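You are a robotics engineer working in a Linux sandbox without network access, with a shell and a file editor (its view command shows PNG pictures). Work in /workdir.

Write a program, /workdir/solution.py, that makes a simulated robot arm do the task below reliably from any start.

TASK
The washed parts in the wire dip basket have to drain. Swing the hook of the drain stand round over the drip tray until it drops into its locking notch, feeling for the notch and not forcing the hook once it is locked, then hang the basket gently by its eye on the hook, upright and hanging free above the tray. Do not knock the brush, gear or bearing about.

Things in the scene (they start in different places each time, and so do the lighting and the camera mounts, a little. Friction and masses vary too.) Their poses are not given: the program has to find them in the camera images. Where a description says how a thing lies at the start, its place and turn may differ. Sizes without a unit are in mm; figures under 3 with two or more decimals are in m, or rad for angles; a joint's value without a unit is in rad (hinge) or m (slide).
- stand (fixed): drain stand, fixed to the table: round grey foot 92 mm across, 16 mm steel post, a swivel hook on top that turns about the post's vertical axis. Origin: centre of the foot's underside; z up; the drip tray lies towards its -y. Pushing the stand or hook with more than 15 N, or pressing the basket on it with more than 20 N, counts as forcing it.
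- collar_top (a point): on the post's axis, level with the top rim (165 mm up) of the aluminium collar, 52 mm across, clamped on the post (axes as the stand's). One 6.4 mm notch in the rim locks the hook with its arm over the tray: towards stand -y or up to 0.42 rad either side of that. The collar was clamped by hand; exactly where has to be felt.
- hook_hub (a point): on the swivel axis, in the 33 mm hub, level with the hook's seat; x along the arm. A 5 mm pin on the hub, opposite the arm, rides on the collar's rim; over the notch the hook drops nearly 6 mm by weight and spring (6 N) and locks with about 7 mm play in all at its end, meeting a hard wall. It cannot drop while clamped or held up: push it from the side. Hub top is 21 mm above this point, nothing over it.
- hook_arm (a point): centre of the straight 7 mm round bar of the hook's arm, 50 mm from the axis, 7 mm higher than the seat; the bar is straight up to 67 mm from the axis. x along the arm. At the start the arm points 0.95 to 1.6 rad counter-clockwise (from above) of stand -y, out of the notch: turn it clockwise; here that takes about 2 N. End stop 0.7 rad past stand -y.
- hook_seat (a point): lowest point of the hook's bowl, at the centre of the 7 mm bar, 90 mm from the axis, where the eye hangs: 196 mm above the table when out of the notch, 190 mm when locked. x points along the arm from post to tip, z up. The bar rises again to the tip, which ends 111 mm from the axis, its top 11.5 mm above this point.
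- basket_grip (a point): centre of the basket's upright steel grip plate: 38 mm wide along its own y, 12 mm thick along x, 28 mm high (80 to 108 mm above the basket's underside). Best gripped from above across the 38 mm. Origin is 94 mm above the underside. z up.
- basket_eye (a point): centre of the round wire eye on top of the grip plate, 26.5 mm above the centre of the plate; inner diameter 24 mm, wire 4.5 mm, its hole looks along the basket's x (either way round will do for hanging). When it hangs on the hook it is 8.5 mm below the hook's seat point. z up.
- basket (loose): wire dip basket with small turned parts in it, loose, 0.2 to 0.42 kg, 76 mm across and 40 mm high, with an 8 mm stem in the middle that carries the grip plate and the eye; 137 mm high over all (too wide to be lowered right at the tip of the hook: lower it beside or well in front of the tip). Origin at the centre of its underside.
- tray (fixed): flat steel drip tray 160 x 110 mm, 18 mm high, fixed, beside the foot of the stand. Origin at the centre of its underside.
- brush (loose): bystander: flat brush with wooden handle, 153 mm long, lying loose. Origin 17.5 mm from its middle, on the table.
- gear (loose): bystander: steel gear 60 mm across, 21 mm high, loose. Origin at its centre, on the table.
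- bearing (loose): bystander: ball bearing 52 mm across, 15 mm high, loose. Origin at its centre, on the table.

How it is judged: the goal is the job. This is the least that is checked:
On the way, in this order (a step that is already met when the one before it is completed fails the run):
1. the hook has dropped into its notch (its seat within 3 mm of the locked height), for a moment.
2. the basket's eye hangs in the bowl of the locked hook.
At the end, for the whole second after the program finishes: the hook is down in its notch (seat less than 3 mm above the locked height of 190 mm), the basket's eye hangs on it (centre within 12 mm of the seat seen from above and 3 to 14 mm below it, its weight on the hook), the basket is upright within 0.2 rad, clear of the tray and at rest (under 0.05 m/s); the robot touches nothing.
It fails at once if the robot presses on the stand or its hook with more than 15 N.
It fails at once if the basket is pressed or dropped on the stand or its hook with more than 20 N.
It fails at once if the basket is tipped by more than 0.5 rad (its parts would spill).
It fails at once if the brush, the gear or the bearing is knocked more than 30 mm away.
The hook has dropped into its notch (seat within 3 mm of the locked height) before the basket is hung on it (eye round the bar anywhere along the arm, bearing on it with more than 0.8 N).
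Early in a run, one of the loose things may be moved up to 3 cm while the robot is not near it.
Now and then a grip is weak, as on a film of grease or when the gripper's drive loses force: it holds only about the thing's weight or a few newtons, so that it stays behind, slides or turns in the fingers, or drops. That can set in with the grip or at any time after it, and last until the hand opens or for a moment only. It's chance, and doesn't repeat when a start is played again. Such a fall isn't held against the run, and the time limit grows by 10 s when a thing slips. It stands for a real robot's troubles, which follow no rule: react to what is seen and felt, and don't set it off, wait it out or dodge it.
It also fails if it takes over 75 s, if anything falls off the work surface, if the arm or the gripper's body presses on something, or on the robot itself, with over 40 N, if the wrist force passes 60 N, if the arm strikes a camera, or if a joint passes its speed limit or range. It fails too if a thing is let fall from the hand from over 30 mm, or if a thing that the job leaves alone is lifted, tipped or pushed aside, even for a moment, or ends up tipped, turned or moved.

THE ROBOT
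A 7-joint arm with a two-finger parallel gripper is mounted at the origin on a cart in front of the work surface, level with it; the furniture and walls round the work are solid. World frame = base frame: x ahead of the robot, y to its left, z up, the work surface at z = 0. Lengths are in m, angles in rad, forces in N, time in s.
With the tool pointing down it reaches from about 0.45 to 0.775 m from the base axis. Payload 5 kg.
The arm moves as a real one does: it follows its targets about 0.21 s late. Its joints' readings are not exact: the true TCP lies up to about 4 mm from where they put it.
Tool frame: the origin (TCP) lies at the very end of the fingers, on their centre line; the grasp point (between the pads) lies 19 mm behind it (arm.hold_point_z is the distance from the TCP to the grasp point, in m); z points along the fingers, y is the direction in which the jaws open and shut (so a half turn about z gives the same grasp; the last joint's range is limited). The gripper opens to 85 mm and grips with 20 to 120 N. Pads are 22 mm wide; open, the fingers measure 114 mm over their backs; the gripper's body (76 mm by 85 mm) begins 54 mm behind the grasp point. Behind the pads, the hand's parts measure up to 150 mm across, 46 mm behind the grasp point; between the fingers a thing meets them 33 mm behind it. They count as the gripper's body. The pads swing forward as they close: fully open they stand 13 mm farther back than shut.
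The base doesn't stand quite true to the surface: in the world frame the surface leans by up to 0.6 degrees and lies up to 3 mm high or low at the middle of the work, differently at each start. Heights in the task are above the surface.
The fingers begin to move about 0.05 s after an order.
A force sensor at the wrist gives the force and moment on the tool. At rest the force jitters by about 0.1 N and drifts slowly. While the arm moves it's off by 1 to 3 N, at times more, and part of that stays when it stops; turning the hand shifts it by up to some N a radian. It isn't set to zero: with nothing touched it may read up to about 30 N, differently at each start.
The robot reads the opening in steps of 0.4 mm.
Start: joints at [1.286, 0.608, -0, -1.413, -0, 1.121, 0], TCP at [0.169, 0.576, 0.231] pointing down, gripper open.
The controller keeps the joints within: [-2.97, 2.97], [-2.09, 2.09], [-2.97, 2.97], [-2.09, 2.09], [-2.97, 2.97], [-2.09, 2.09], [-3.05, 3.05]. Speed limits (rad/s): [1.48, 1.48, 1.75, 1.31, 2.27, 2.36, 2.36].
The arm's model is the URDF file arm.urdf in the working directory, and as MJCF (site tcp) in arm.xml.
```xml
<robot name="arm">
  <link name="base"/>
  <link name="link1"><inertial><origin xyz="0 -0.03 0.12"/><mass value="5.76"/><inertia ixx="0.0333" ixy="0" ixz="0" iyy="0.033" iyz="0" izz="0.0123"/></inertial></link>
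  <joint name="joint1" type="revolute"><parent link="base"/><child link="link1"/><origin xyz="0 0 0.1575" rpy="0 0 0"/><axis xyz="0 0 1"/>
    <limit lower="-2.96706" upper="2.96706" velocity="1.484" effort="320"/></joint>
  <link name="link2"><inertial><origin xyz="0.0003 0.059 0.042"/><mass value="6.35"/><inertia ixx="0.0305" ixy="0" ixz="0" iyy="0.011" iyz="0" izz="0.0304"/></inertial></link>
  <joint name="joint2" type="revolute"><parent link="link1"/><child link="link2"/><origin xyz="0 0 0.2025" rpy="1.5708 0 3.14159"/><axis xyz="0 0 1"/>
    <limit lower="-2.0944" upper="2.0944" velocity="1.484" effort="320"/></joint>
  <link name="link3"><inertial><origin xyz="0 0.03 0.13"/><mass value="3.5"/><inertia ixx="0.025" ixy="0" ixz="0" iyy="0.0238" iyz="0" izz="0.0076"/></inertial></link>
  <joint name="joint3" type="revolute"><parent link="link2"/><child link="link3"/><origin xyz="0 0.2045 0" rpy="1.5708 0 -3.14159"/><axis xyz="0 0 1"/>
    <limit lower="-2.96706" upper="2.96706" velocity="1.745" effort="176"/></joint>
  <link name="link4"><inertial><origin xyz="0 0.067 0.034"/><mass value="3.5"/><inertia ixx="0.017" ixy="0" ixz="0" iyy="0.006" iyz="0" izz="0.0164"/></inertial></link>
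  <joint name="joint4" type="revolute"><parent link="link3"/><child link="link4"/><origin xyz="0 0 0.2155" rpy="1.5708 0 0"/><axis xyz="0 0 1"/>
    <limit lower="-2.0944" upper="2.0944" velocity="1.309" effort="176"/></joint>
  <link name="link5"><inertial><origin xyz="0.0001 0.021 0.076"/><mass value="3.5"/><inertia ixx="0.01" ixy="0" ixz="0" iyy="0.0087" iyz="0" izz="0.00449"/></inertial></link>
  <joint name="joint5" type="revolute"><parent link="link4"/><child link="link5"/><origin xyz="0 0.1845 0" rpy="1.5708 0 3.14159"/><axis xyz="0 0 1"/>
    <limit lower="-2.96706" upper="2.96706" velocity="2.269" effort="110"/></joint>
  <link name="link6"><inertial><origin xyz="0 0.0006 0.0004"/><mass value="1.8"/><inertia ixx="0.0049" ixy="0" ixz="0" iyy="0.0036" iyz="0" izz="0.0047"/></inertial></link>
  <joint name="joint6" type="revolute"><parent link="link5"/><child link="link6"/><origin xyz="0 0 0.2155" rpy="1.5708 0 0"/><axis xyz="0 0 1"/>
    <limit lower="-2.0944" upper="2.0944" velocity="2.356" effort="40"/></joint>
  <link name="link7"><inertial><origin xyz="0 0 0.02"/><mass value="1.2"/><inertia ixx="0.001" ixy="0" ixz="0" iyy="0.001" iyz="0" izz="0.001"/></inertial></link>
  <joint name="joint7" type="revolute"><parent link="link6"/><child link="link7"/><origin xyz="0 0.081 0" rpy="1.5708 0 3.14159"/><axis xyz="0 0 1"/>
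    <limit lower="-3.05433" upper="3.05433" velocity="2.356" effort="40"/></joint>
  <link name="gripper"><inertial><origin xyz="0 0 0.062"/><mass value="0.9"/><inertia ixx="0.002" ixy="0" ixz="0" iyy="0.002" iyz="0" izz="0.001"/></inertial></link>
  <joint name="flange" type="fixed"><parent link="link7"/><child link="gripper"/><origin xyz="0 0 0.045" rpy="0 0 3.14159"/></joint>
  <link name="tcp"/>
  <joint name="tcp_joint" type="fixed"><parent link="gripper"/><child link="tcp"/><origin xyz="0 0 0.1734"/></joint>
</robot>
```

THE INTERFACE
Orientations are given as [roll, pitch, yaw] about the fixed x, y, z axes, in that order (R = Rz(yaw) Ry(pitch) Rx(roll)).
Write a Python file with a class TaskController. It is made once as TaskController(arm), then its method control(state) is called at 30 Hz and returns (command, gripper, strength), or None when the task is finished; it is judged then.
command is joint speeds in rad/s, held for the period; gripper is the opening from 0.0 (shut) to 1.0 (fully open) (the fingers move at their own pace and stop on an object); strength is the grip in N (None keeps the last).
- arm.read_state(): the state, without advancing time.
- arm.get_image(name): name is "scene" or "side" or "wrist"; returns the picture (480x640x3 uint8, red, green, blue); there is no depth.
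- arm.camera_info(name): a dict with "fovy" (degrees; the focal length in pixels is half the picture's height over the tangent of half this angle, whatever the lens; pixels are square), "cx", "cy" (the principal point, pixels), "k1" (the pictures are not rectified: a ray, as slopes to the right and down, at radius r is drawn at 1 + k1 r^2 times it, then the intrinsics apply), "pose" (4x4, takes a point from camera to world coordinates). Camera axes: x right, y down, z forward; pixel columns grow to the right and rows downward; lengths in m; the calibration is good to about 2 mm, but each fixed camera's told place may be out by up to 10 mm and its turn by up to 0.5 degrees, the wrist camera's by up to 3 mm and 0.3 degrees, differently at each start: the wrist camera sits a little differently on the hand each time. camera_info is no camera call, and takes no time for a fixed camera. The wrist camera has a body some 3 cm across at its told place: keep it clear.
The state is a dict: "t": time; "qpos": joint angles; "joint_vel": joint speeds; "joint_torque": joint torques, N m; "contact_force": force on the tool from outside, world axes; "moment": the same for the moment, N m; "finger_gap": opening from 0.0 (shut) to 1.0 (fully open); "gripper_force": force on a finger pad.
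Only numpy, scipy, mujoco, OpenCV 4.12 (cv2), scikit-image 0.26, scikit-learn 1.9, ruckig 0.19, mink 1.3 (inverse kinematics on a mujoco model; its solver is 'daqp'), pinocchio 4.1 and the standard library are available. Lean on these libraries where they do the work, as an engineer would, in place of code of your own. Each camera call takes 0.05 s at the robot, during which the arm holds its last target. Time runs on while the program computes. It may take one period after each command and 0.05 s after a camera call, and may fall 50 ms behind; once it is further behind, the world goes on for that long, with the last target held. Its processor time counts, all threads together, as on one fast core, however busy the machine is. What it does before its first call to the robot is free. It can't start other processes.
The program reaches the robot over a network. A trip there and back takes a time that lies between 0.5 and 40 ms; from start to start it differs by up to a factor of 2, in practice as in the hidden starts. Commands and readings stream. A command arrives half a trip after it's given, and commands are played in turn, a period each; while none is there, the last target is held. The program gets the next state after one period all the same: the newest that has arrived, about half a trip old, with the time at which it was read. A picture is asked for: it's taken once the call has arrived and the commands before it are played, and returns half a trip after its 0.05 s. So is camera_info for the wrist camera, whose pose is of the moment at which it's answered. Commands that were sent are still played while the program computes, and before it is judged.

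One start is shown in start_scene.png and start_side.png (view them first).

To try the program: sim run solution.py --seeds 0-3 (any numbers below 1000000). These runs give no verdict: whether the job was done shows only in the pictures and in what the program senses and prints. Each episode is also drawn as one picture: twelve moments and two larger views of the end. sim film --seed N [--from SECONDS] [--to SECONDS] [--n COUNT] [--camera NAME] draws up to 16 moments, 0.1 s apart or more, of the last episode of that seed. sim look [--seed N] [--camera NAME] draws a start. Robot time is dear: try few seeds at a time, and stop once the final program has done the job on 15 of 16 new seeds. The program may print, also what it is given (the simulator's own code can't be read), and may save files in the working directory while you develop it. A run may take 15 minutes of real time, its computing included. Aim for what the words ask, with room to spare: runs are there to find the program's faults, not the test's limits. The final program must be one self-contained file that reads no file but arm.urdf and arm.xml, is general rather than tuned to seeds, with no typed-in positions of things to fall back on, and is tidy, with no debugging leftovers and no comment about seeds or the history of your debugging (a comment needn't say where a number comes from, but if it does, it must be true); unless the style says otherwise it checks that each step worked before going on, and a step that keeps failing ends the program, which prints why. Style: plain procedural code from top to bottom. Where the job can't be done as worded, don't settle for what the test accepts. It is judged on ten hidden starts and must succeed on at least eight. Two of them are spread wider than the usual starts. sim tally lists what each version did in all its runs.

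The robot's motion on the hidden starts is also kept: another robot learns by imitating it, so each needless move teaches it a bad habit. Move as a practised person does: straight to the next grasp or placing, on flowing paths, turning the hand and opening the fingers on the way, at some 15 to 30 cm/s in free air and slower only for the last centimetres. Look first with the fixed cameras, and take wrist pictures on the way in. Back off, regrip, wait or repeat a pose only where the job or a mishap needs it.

View /workdir/start_scene.png

View /workdir/start_side.png

```bash
cd /workdir; ls -la; cat arm.xml; sim --help; sim run --help; sim look --help; sim film --help; nproc
```

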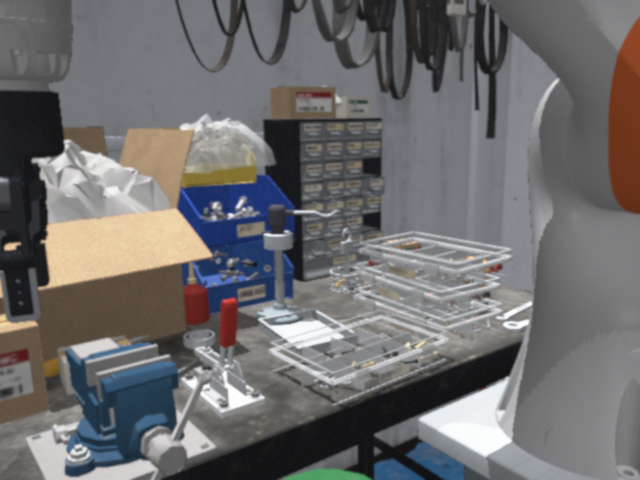

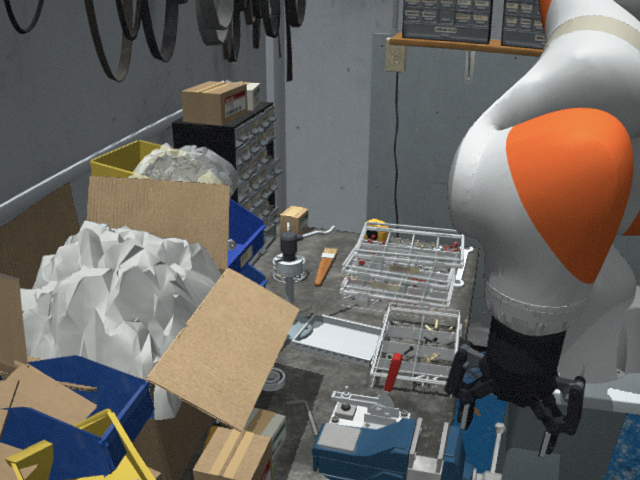

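```text
total 920
drwxr-xr-x  3 agent agent   4096 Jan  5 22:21 .
drwxr-xr-x 23 root  root    4096 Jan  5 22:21 ..
-rw-r--r--  1 agent agent   3293 Jan  1  1970 arm.urdf
-rw-r--r--  1 agent agent   2247 Jan  1  1970 arm.xml
drwxr-xr-x  2 agent agent   4096 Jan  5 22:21 pics
-rw-r--r--  1 agent agent 392715 Jan  1  1970 start_scene.png
-rw-r--r--  1 agent agent 527008 Jan  1  1970 start_side.png
<mujoco model="arm">
  <compiler angle="radian" eulerseq="XYZ"/>
  <worldbody>
    <body name="link1" pos="0 0 0.1575" euler="0 0 0">
      <joint name="joint1" axis="0 0 1" range="-2.96706 2.96706" armature="6.59"/>
      <inertial pos="0 -0.03 0.12" mass="5.76" fullinertia="0.0333 0.033 0.0123 0 0 0"/>
      <body name="link2" pos="0 0 0.2025" euler="1.5708 0 3.14159">
        <joint name="joint2" axis="0 0 1" range="-2.0944 2.0944" armature="6.58"/>
        <inertial pos="0.0003 0.059 0.042" mass="6.35" fullinertia="0.0305 0.011 0.0304 0 0 0"/>
        <body name="link3" pos="0 0.2045 0" euler="1.5708 0 -3.14159">
          <joint name="joint3" axis="0 0 1" range="-2.96706 2.96706" armature="3.12"/>
          <inertial pos="0 0.03 0.13" mass="3.5" fullinertia="0.025 0.0238 0.0076 0 0 0"/>
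          <body name="link4" pos="0 0 0.2155" euler="1.5708 0 0">
            <joint name="joint4" axis="0 0 1" range="-2.0944 2.0944" armature="3.12"/>
            <inertial pos="0 0.067 0.034" mass="3.5" fullinertia="0.017 0.006 0.0164 0 0 0"/>
            <body name="link5" pos="0 0.1845 0" euler="1.5708 0 3.14159">
              <joint name="joint5" axis="0 0 1" range="-2.96706 2.96706" armature="1.76"/>
              <inertial pos="0.0001 0.021 0.076" mass="3.5" fullinertia="0.01 0.0087 0.00449 0 0 0"/>
              <body name="link6" pos="0 0 0.2155" euler="1.5708 0 0">
                <joint name="joint6" axis="0 0 1" range="-2.0944 2.0944" armature="0.512"/>
                <inertial pos="0 0.0006 0.0004" mass="1.8" fullinertia="0.0049 0.0036 0.0047 0 0 0"/>
                <body name="link7" pos="0 0.081 0" euler="1.5708 0 3.14159">
                  <joint name="joint7" axis="0 0 1" range="-3.05433 3.05433" armature="0.504"/>
                  <inertial pos="0 0 0.02" mass="1.2" fullinertia="0.001 0.001 0.001 0 0 0"/>
                  <body name="gripper" pos="0 0 0.045" euler="0 0 3.14159">
                    <inertial pos="0 0 0.062" mass="0.9" diaginertia="0.002 0.002 0.001"/>
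                    <site name="tcp" pos="0 0 0.1734"/>
                  </body>
                </body>
              </body>
            </body>
          </body>
        </body>
      </body>
    </body>
  </worldbody>
</mujoco>usage: sim [-h] {run,look,film,tally} ...

positional arguments:
  {run,look,film,tally}

options:
  -h, --help            show this help message and exit
usage: sim run [-h] [--seeds SEEDS] [--film] program

positional arguments:
  program

options:
  -h, --help     show this help message and exit
  --seeds SEEDS
  --film
usage: sim look [-h] [--seed SEED] [--camera CAMERA]

options:
  -h, --help       show this help message and exit
  --seed SEED
  --camera CAMERA
usage: sim film [-h] [--seed SEED] [--from START] [--to STOP] [--n N]
                [--camera CAMERA]

options:
  -h, --help       show this help message and exit
  --seed SEED
  --from START
  --to STOP
  --n N
  --camera CAMERA
4
```

```bash
cd /workdir; for s in 0 1 2 3; do sim look --seed $s; done; sim look --seed 0 --camera wrist; ls pics; sim tally
```

```text
picture: /workdir/pics/look_1.png
picture: /workdir/pics/look_2.png
picture: /workdir/pics/look_3.png
picture: /workdir/pics/look_4.png
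picture: /workdir/pics/look_5.png
look_1.png
look_2.png
look_3.png
look_4.png
look_5.png
no runs yet
```

View /workdir/pics/look_1.png

View /workdir/pics/look_2.png

View /workdir/pics/look_3.png

View /workdir/pics/look_5.png

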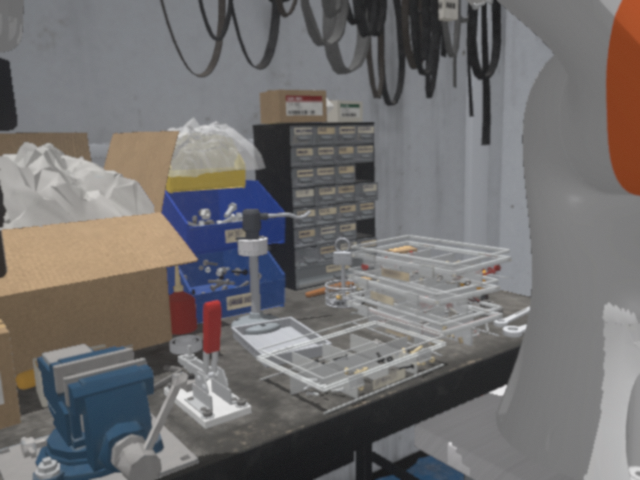

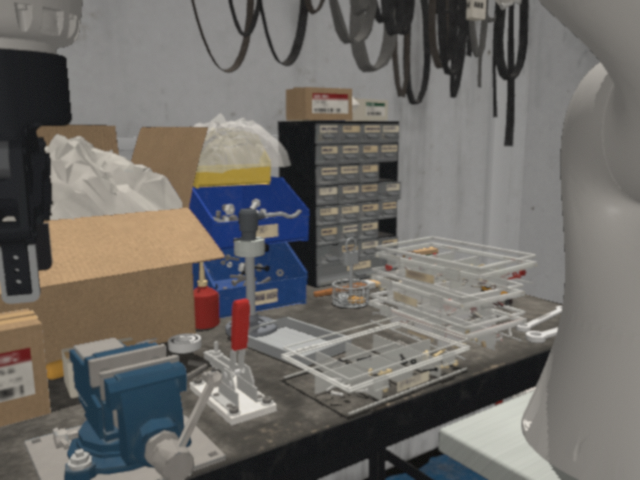

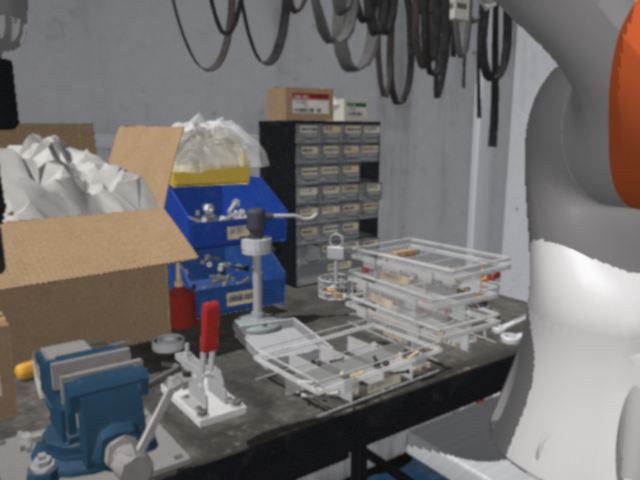

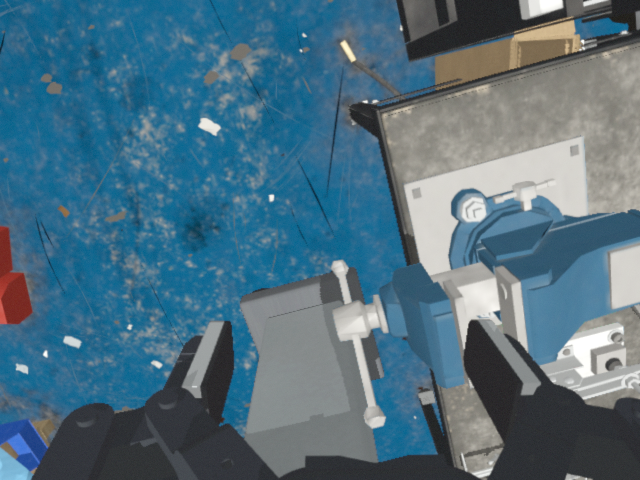

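```bash
cd /workdir; mkdir -p data; cat > probe0.py <<'E'
import numpy as np, pickle, os, time
class TaskController:
    def __init__(s, arm): s.arm=arm
    def control(s, st):
        a=s.arm; d={'st':st}
        for n in ('scene','side','wrist'):
            d[n]=(a.get_image(n),a.camera_info(n))
        k=int(abs(d['scene'][1]['pose'][0][3])*1e7)%100000
        pickle.dump(d,open(f'data/start_{k}.pkl','wb'))
        np.set_printoptions(precision=4,suppress=True)
        print(k,a.hold_point_z,[x for x in dir(a) if x[0]!='_'])
        print(st)
        for n in ('scene','side','wrist'): print(n,d[n][1])
        return None
E
time sim run probe0.py --seeds 0-1; ls data pics
```

```text
seed 0: ran (1.53 s)
  peaks (forces smoothed over 0.04 s; joint_speed as a share of its limit): {'wrist_N': 0.04, 'joint_speed': 0.0}
  printed:
    12377 0.0187 ['Unreachable', 'camera_info', 'get_image', 'hold_point_z', 'read_state']
    {'t': 0.0, 'qpos': array([ 1.286 ,  0.6078,  0.    , -1.4132, -0.    ,  1.1206,  0.    ]), 'joint_vel': array([-0.0016, -0.0006, -0.0013, -0.0001,  0.0008,  0.002 ,  0.0002]), 'joint_torque': array([ -0.118 , -58.5169,  -0.5153,  23.7708,  -0.6454,   0.0224,
             0.0067]), 'contact_force': array([  6.8693,  13.2032, -22.1153]), 'moment': array([ 0.3367, -0.4182, -0.1475]), 'gripper_force': 0.0, 'finger_gap': 0.9982201405152225}
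    scene {'fovy': 43.95243420866753, 'cx': 332.87661710356326, 'cy': 250.47621626129686, 'k1': 0.01733577159764697, 'pose': array([[-0.6116, -0.1416,  0.7784, -0.3212],
           [-0.7905,  0.1499, -0.5938,  0.6202],
           [-0.0326, -0.9785, -0.2035,  0.3531],
           [ 0.    ,  0.    ,  0.    ,  1.    ]])}
    side {'fovy': 41.2535596933514, 'cx': 329.8194177785802, 'cy': 249.36735092643835, 'k1': -0.22234638337876644, 'pose': array([[-0.9603, -0.1143,  0.2544,  0.1912],
           [-0.2787,  0.4321, -0.8577,  1.1344],
           [-0.0119, -0.8946, -0.4468,  0.73  ],
           [ 0.    ,  0.    ,  0.    ,  1.    ]])}
    wrist {'fovy': 60.52514445476596, 'cx': 312.156971645995, 'cy': 233.6597388795424, 'k1': -0.054382955387070483, 'pose': array([[ 0.9597, -0.2651, -0.0935,  0.1795],
           [-0.2811, -0.9064, -0.3152,  0.6613],
           [-0.0012,  0.3287, -0.9444,  0.3739],
           [ 0.    ,  0.    ,  0.    ,  1.    ]])}
seed 1: ran (1.57 s)
  peaks (forces smoothed over 0.04 s; joint_speed as a share of its limit): {'wrist_N': 0.02, 'joint_speed': 0.0}
  printed:
    5094 0.0187 ['Unreachable', 'camera_info', 'get_image', 'hold_point_z', 'read_state']
    {'t': 0.0, 'qpos': array([ 1.286 ,  0.6078,  0.    , -1.4132,  0.    ,  1.1206, -0.    ]), 'joint_vel': array([-0.0014, -0.0002,  0.0018,  0.0014,  0.0012,  0.0014,  0.0006]), 'joint_torque': array([ -0.4718, -58.2248,  -0.6744,  23.8971,  -0.6565,   0.0022,
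             0.0065]), 'contact_force': array([  1.9663, -12.5867,  -5.7027]), 'moment': array([-0.1406,  0.0309, -0.1375]), 'gripper_force': 0.0, 'finger_gap': 0.9982201405152225}
    scene {'fovy': 43.95243420866753, 'cx': 332.87661710356326, 'cy': 250.47621626129686, 'k1': 0.01733577159764697, 'pose': array([[-0.5862, -0.1681,  0.7925, -0.3005],
           [-0.8102,  0.1236, -0.573 ,  0.6419],
           [-0.0016, -0.978 , -0.2086,  0.3521],
           [ 0.    ,  0.    ,  0.    ,  1.    ]])}
    side {'fovy': 41.2535596933514, 'cx': 329.8194177785802, 'cy': 249.36735092643835, 'k1': -0.22234638337876644, 'pose': array([[-0.9654, -0.122 ,  0.2305,  0.215 ],
           [-0.2608,  0.442 , -0.8582,  1.1434],
           [ 0.0028, -0.8887, -0.4586,  0.7466],
           [ 0.    ,  0.    ,  0.    ,  1.    ]])}
    wrist {'fovy': 60.52514445476596, 'cx': 312.156971645995, 'cy': 233.6597388795424, 'k1': -0.054382955387070483, 'pose': array([[ 0.9597, -0.2651, -0.0935,  0.1795],
           [-0.2811, -0.9064, -0.3152,  0.6613],
           [-0.0012,  0.3287, -0.9444,  0.3739],
           [ 0.    ,  0.    ,  0.    ,  1.    ]])}
2 run
data:
start_12377.pkl
start_5094.pkl

pics:
look_1.png
look_2.png
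look_3.png
look_4.png
look_5.png

real	0m4.855s
user	0m0.015s
sys	0m0.015s
```

```bash
cd /workdir; cat > probe0.py <<'E'
import numpy as np, pickle
class TaskController:
    def __init__(s, arm): s.arm=arm
    def control(s, st):
        a=s.arm; d={'st':st}
        for n in ('scene','side','wrist'):
            d[n]=(a.get_image(n),a.camera_info(n))
        k=int(abs(d['scene'][1]['pose'][0][3])*1e7)%100000
        pickle.dump(d,open(f'data/start_{k}.pkl','wb'))
        print('key',k)
        return None
E
sim run probe0.py --seeds 0-15 | grep -E "^seed|key" | paste - - | awk '{gsub(":","",$2); print $2,$NF}' > keys.txt; while read s k; do mv data/start_$k.pkl data/s$s.pkl; done < keys.txt; cat keys.txt | tr '\n' ';'
cat > m1.py <<'E'
import pickle,cv2,numpy as np
for cam,box in (('scene',(180,180,420,360)),('side',(200,190,440,370))):
    T=[]
    for s in range(16):
        im=pickle.load(open(f'data/s{s}.pkl','rb'))[cam][0]
        T.append(cv2.resize(im[box[1]:box[3],box[0]:box[2],::-1],None,fx=2,fy=2,interpolation=cv2.INTER_CUBIC))
    cv2.imwrite(f'pics/m_{cam}.png',np.vstack([np.hstack(T[i:i+4]) for i in range(0,16,4)]))
E
python3 m1.py
```

View /workdir/pics/m_scene.png

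View /workdir/pics/m_side.png

```text
0 12377;1 5094;2 78658;3 98709;4 81206;5 24235;6 99381;7 79073;8 25955;9 48810;10 21379;11 61207;12 80787;13 67255;14 84175;15 18180;
```

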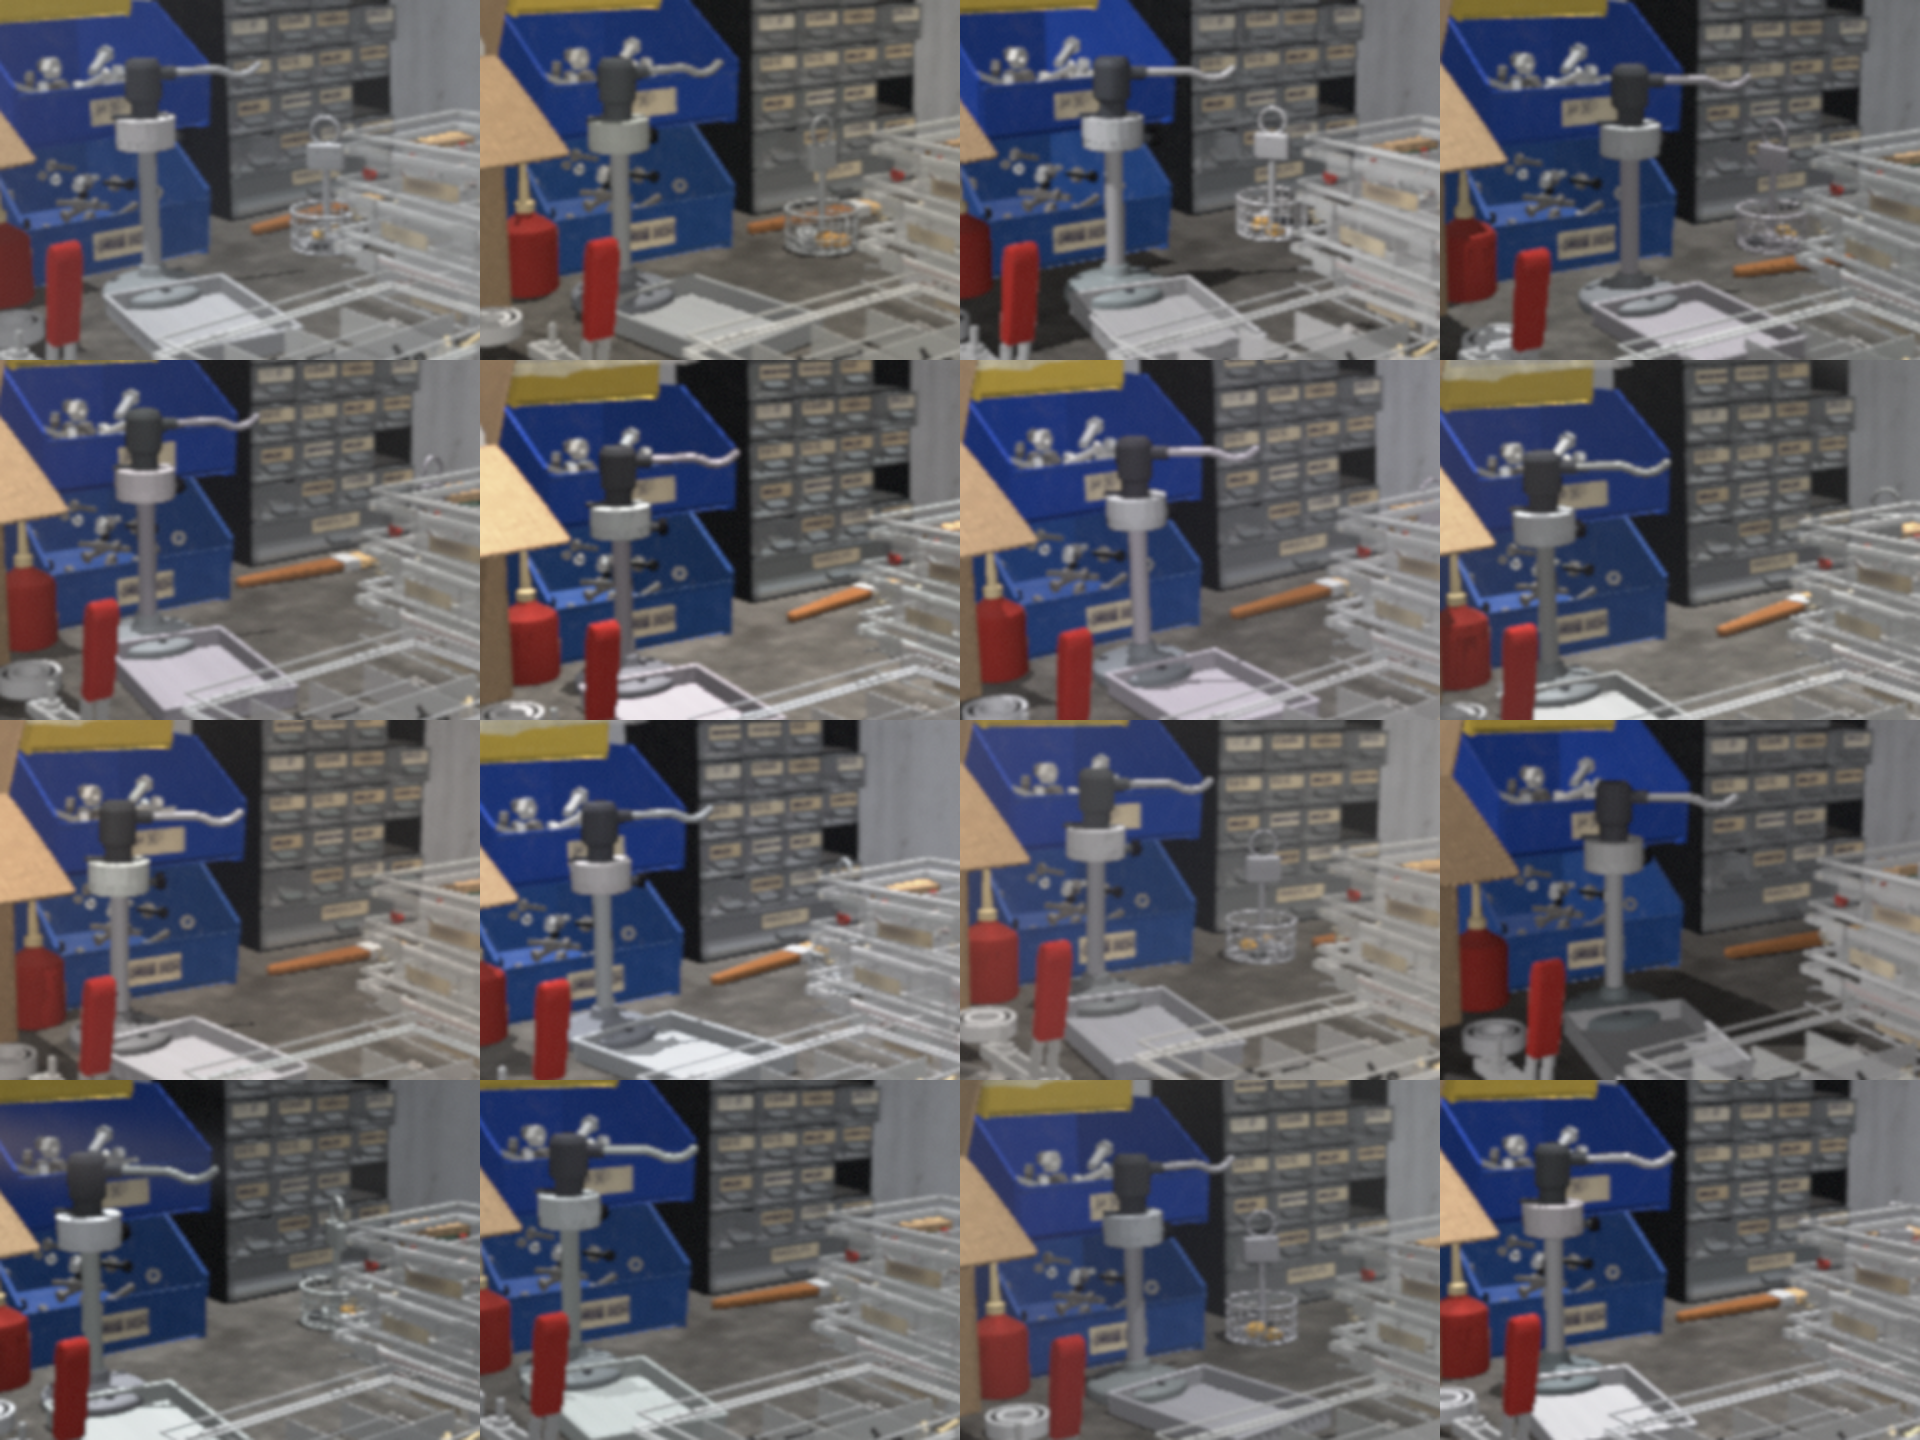

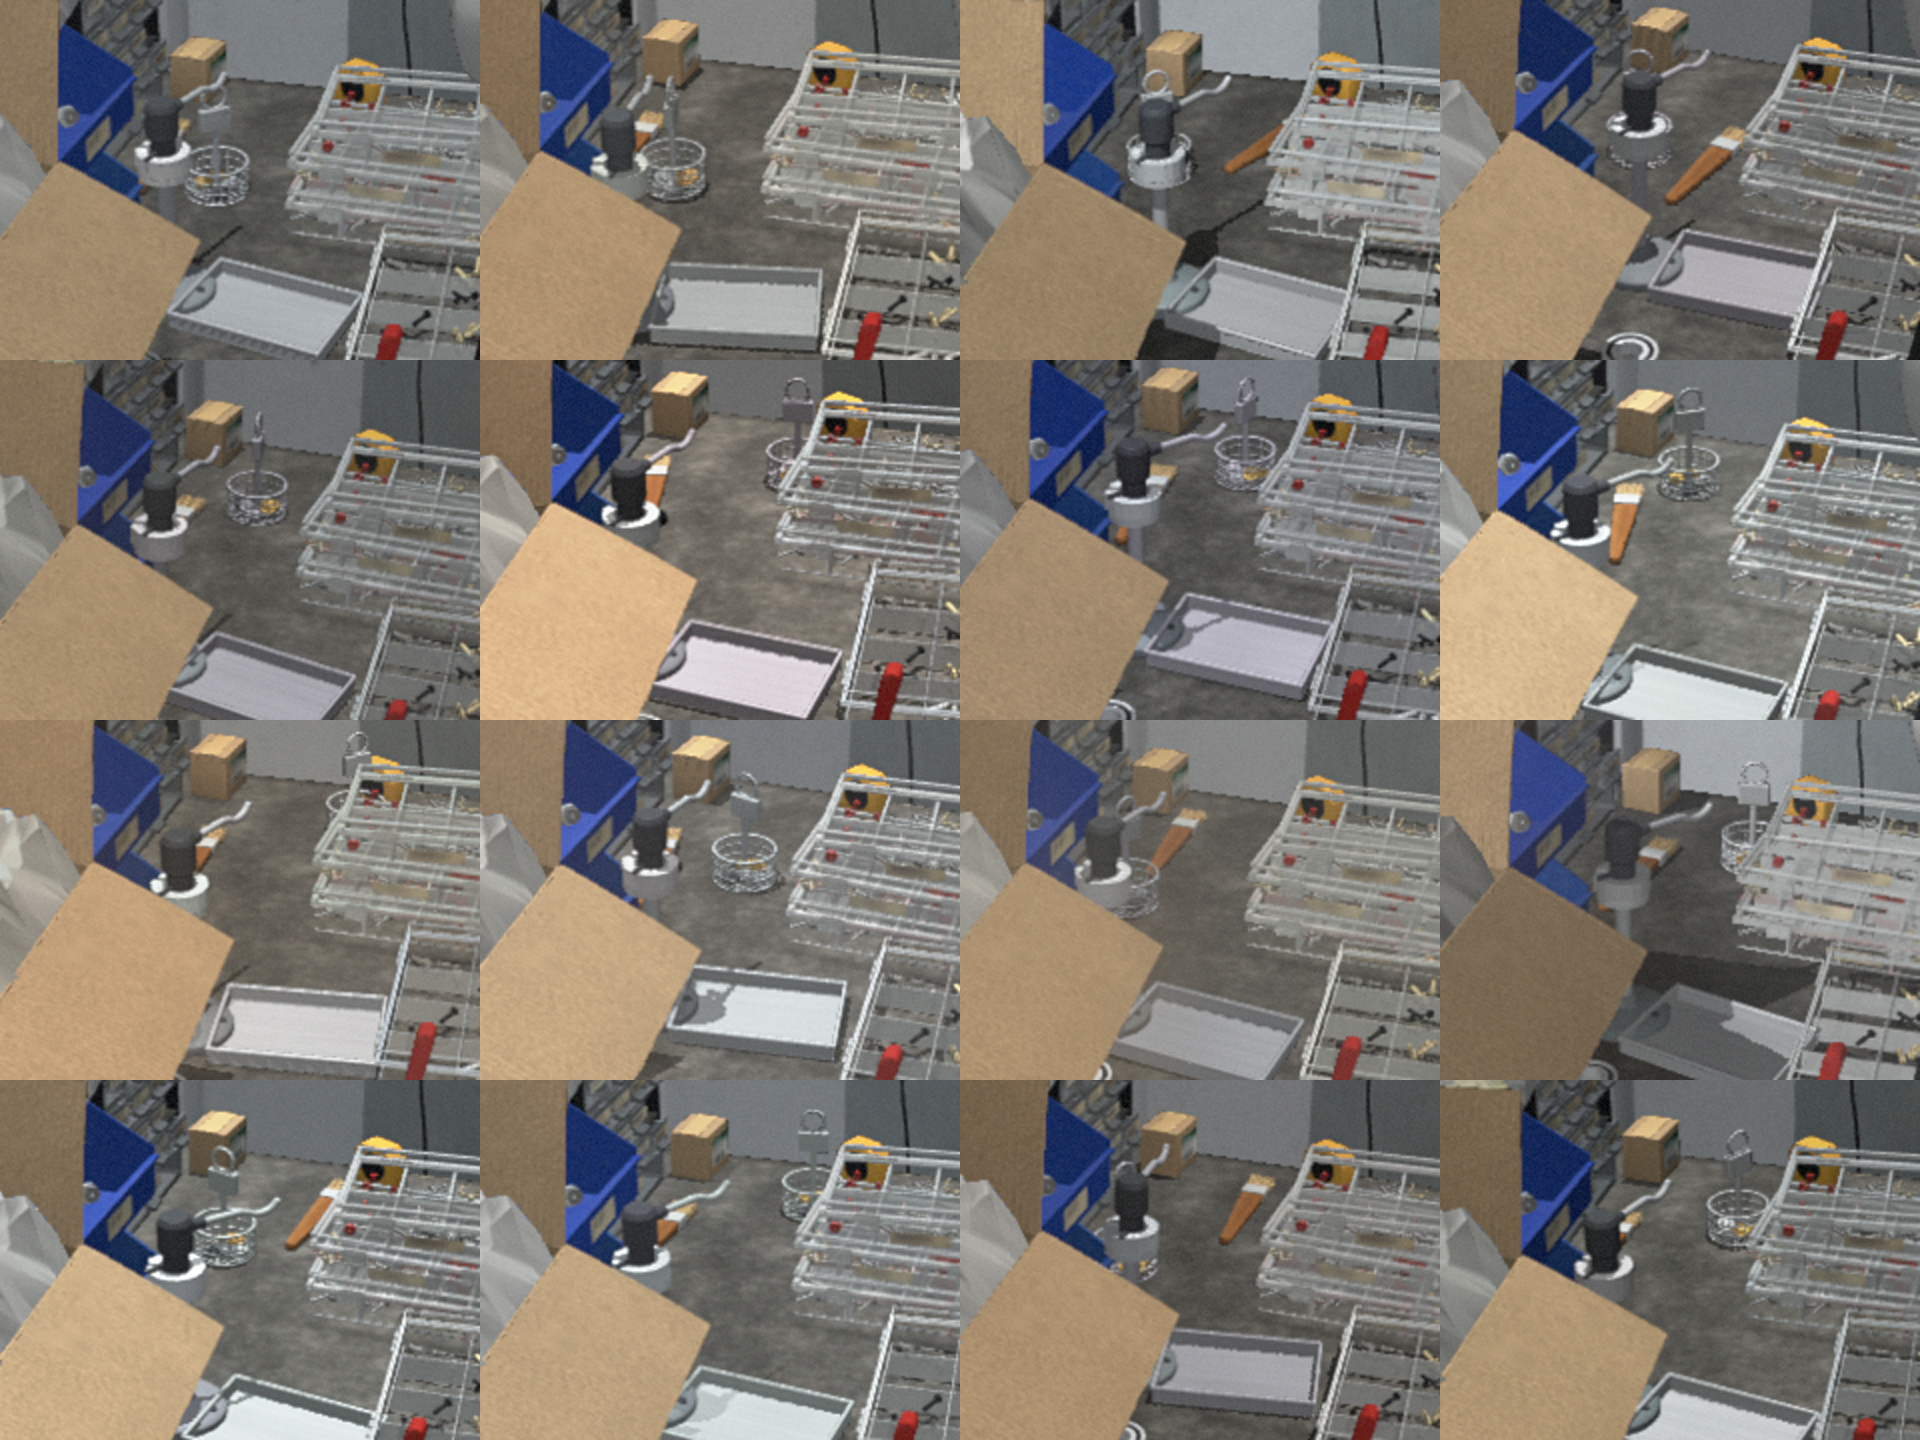

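```bash
cd /workdir; cat > g.py <<'E'
import pickle,cv2,numpy as np
np.set_printoptions(precision=4,suppress=True,linewidth=160)
def load(s): return pickle.load(open(f'data/s{s}.pkl','rb'))
def foc(c): return 240/np.tan(np.radians(c['fovy'])/2)
def proj(c,P):
    T=np.array(c['pose']);p=(np.asarray(P)-T[:3,3])@T[:3,:3];u=p[...,:2]/p[...,2:]
    return u*(1+c['k1']*(u*u).sum(-1,keepdims=True))*foc(c)+[c['cx'],c['cy']]
def ray(c,px):
    d=(np.array(px,float)-[c['cx'],c['cy']])/foc(c);u=d
    for _ in range(10):u=d/(1+c['k1']*(u@u))
    T=np.array(c['pose']);v=T[:3,:3]@[*u,1];return T[:3,3],v/np.linalg.norm(v)
def atz(c,px,z):
    o,v=ray(c,px);return o+v*(z-o[2])/v[2]
def tri(L):
    A=0;b=0
    for c,px in L:
        o,v=ray(c,px);M=np.eye(3)-np.outer(v,v);A=A+M;b=b+M@o
    return np.linalg.solve(A,b)
E
cat > t.py <<'E'
from g import *
sc=[(143,62),(615,60),(1112,58),(1629,66),(143,411),(617,447),(1134,439),(1541,454),(117,803),(600,804),(1096,771),(1613,784),(86,1155),(568,1136),(1132,1156),(1552,1146)]
si=[(163,102),(618,114),(1157,102),(1640,78),(160,478),(628,464),(1133,443),(1580,482),(179,840),(650,814),(1104,822),(1621,822),(175,1216),(639,1208),(1131,1178),(1602,1213)]
eye=[(212,96),(671,92),(1156,82),(1638,62),(258,425),(797,390),(1246,389),(1689,400),(357,745),(746,785),(1126,808),(1754,774),(223,1159),(813,1121),None,(1738,1142)]
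for s in range(16):
    d=load(s);f=lambda p,o:(np.array(p)%[480,360])/2+o
    print(s,tri([(d['scene'][1],f(sc[s],(180,180))),(d['side'][1],f(si[s],(200,190)))]), eye[s] and atz(d['side'][1],f(eye[s],(200,190)),.1205))
d=load(0)
cv2.imwrite('pics/a.png',np.vstack([cv2.resize(d[c][0][...,::-1],None,fx=2,fy=2) for c in('scene','side')]))
E
python3 t.py
```

View /workdir/pics/a.png

```text
0 [0.5906 0.1055 0.2071] [ 0.6053 -0.0765  0.1205]
1 [0.5922 0.1721 0.2125] [ 0.6206 -0.0708  0.1205]
2 [0.5919 0.1107 0.2035] [ 0.667  -0.0933  0.1205]
3 [0.5685 0.1184 0.2189] [ 0.6615 -0.1257  0.1205]
4 [0.6004 0.1464 0.216 ] [ 0.613  -0.2003  0.1205]
5 [0.5932 0.175  0.2189] [ 0.5314 -0.2337  0.1205]
6 [0.585  0.134  0.2248] [ 0.5807 -0.2433  0.1205]
7 [0.5995 0.1649 0.2088] [ 0.6302 -0.2486  0.1205]
8 [0.5703 0.1917 0.2244] [ 0.5106 -0.3079  0.1205]
9 [0.6054 0.1341 0.2029] [ 0.5892 -0.1028  0.1205]
10 [0.6059 0.1519 0.2138] [ 0.6634 -0.0559  0.1205]
11 [0.5961 0.1224 0.2054] [ 0.5617 -0.233   0.1205]
12 [0.5836 0.1765 0.2145] [ 0.648  -0.1433  0.1205]
13 [0.5971 0.1692 0.2176] [ 0.5435 -0.2836  0.1205]
14 [0.6067 0.1243 0.2121] None
15 [0.594  0.1536 0.2048] [ 0.5546 -0.1983  0.1205]
```

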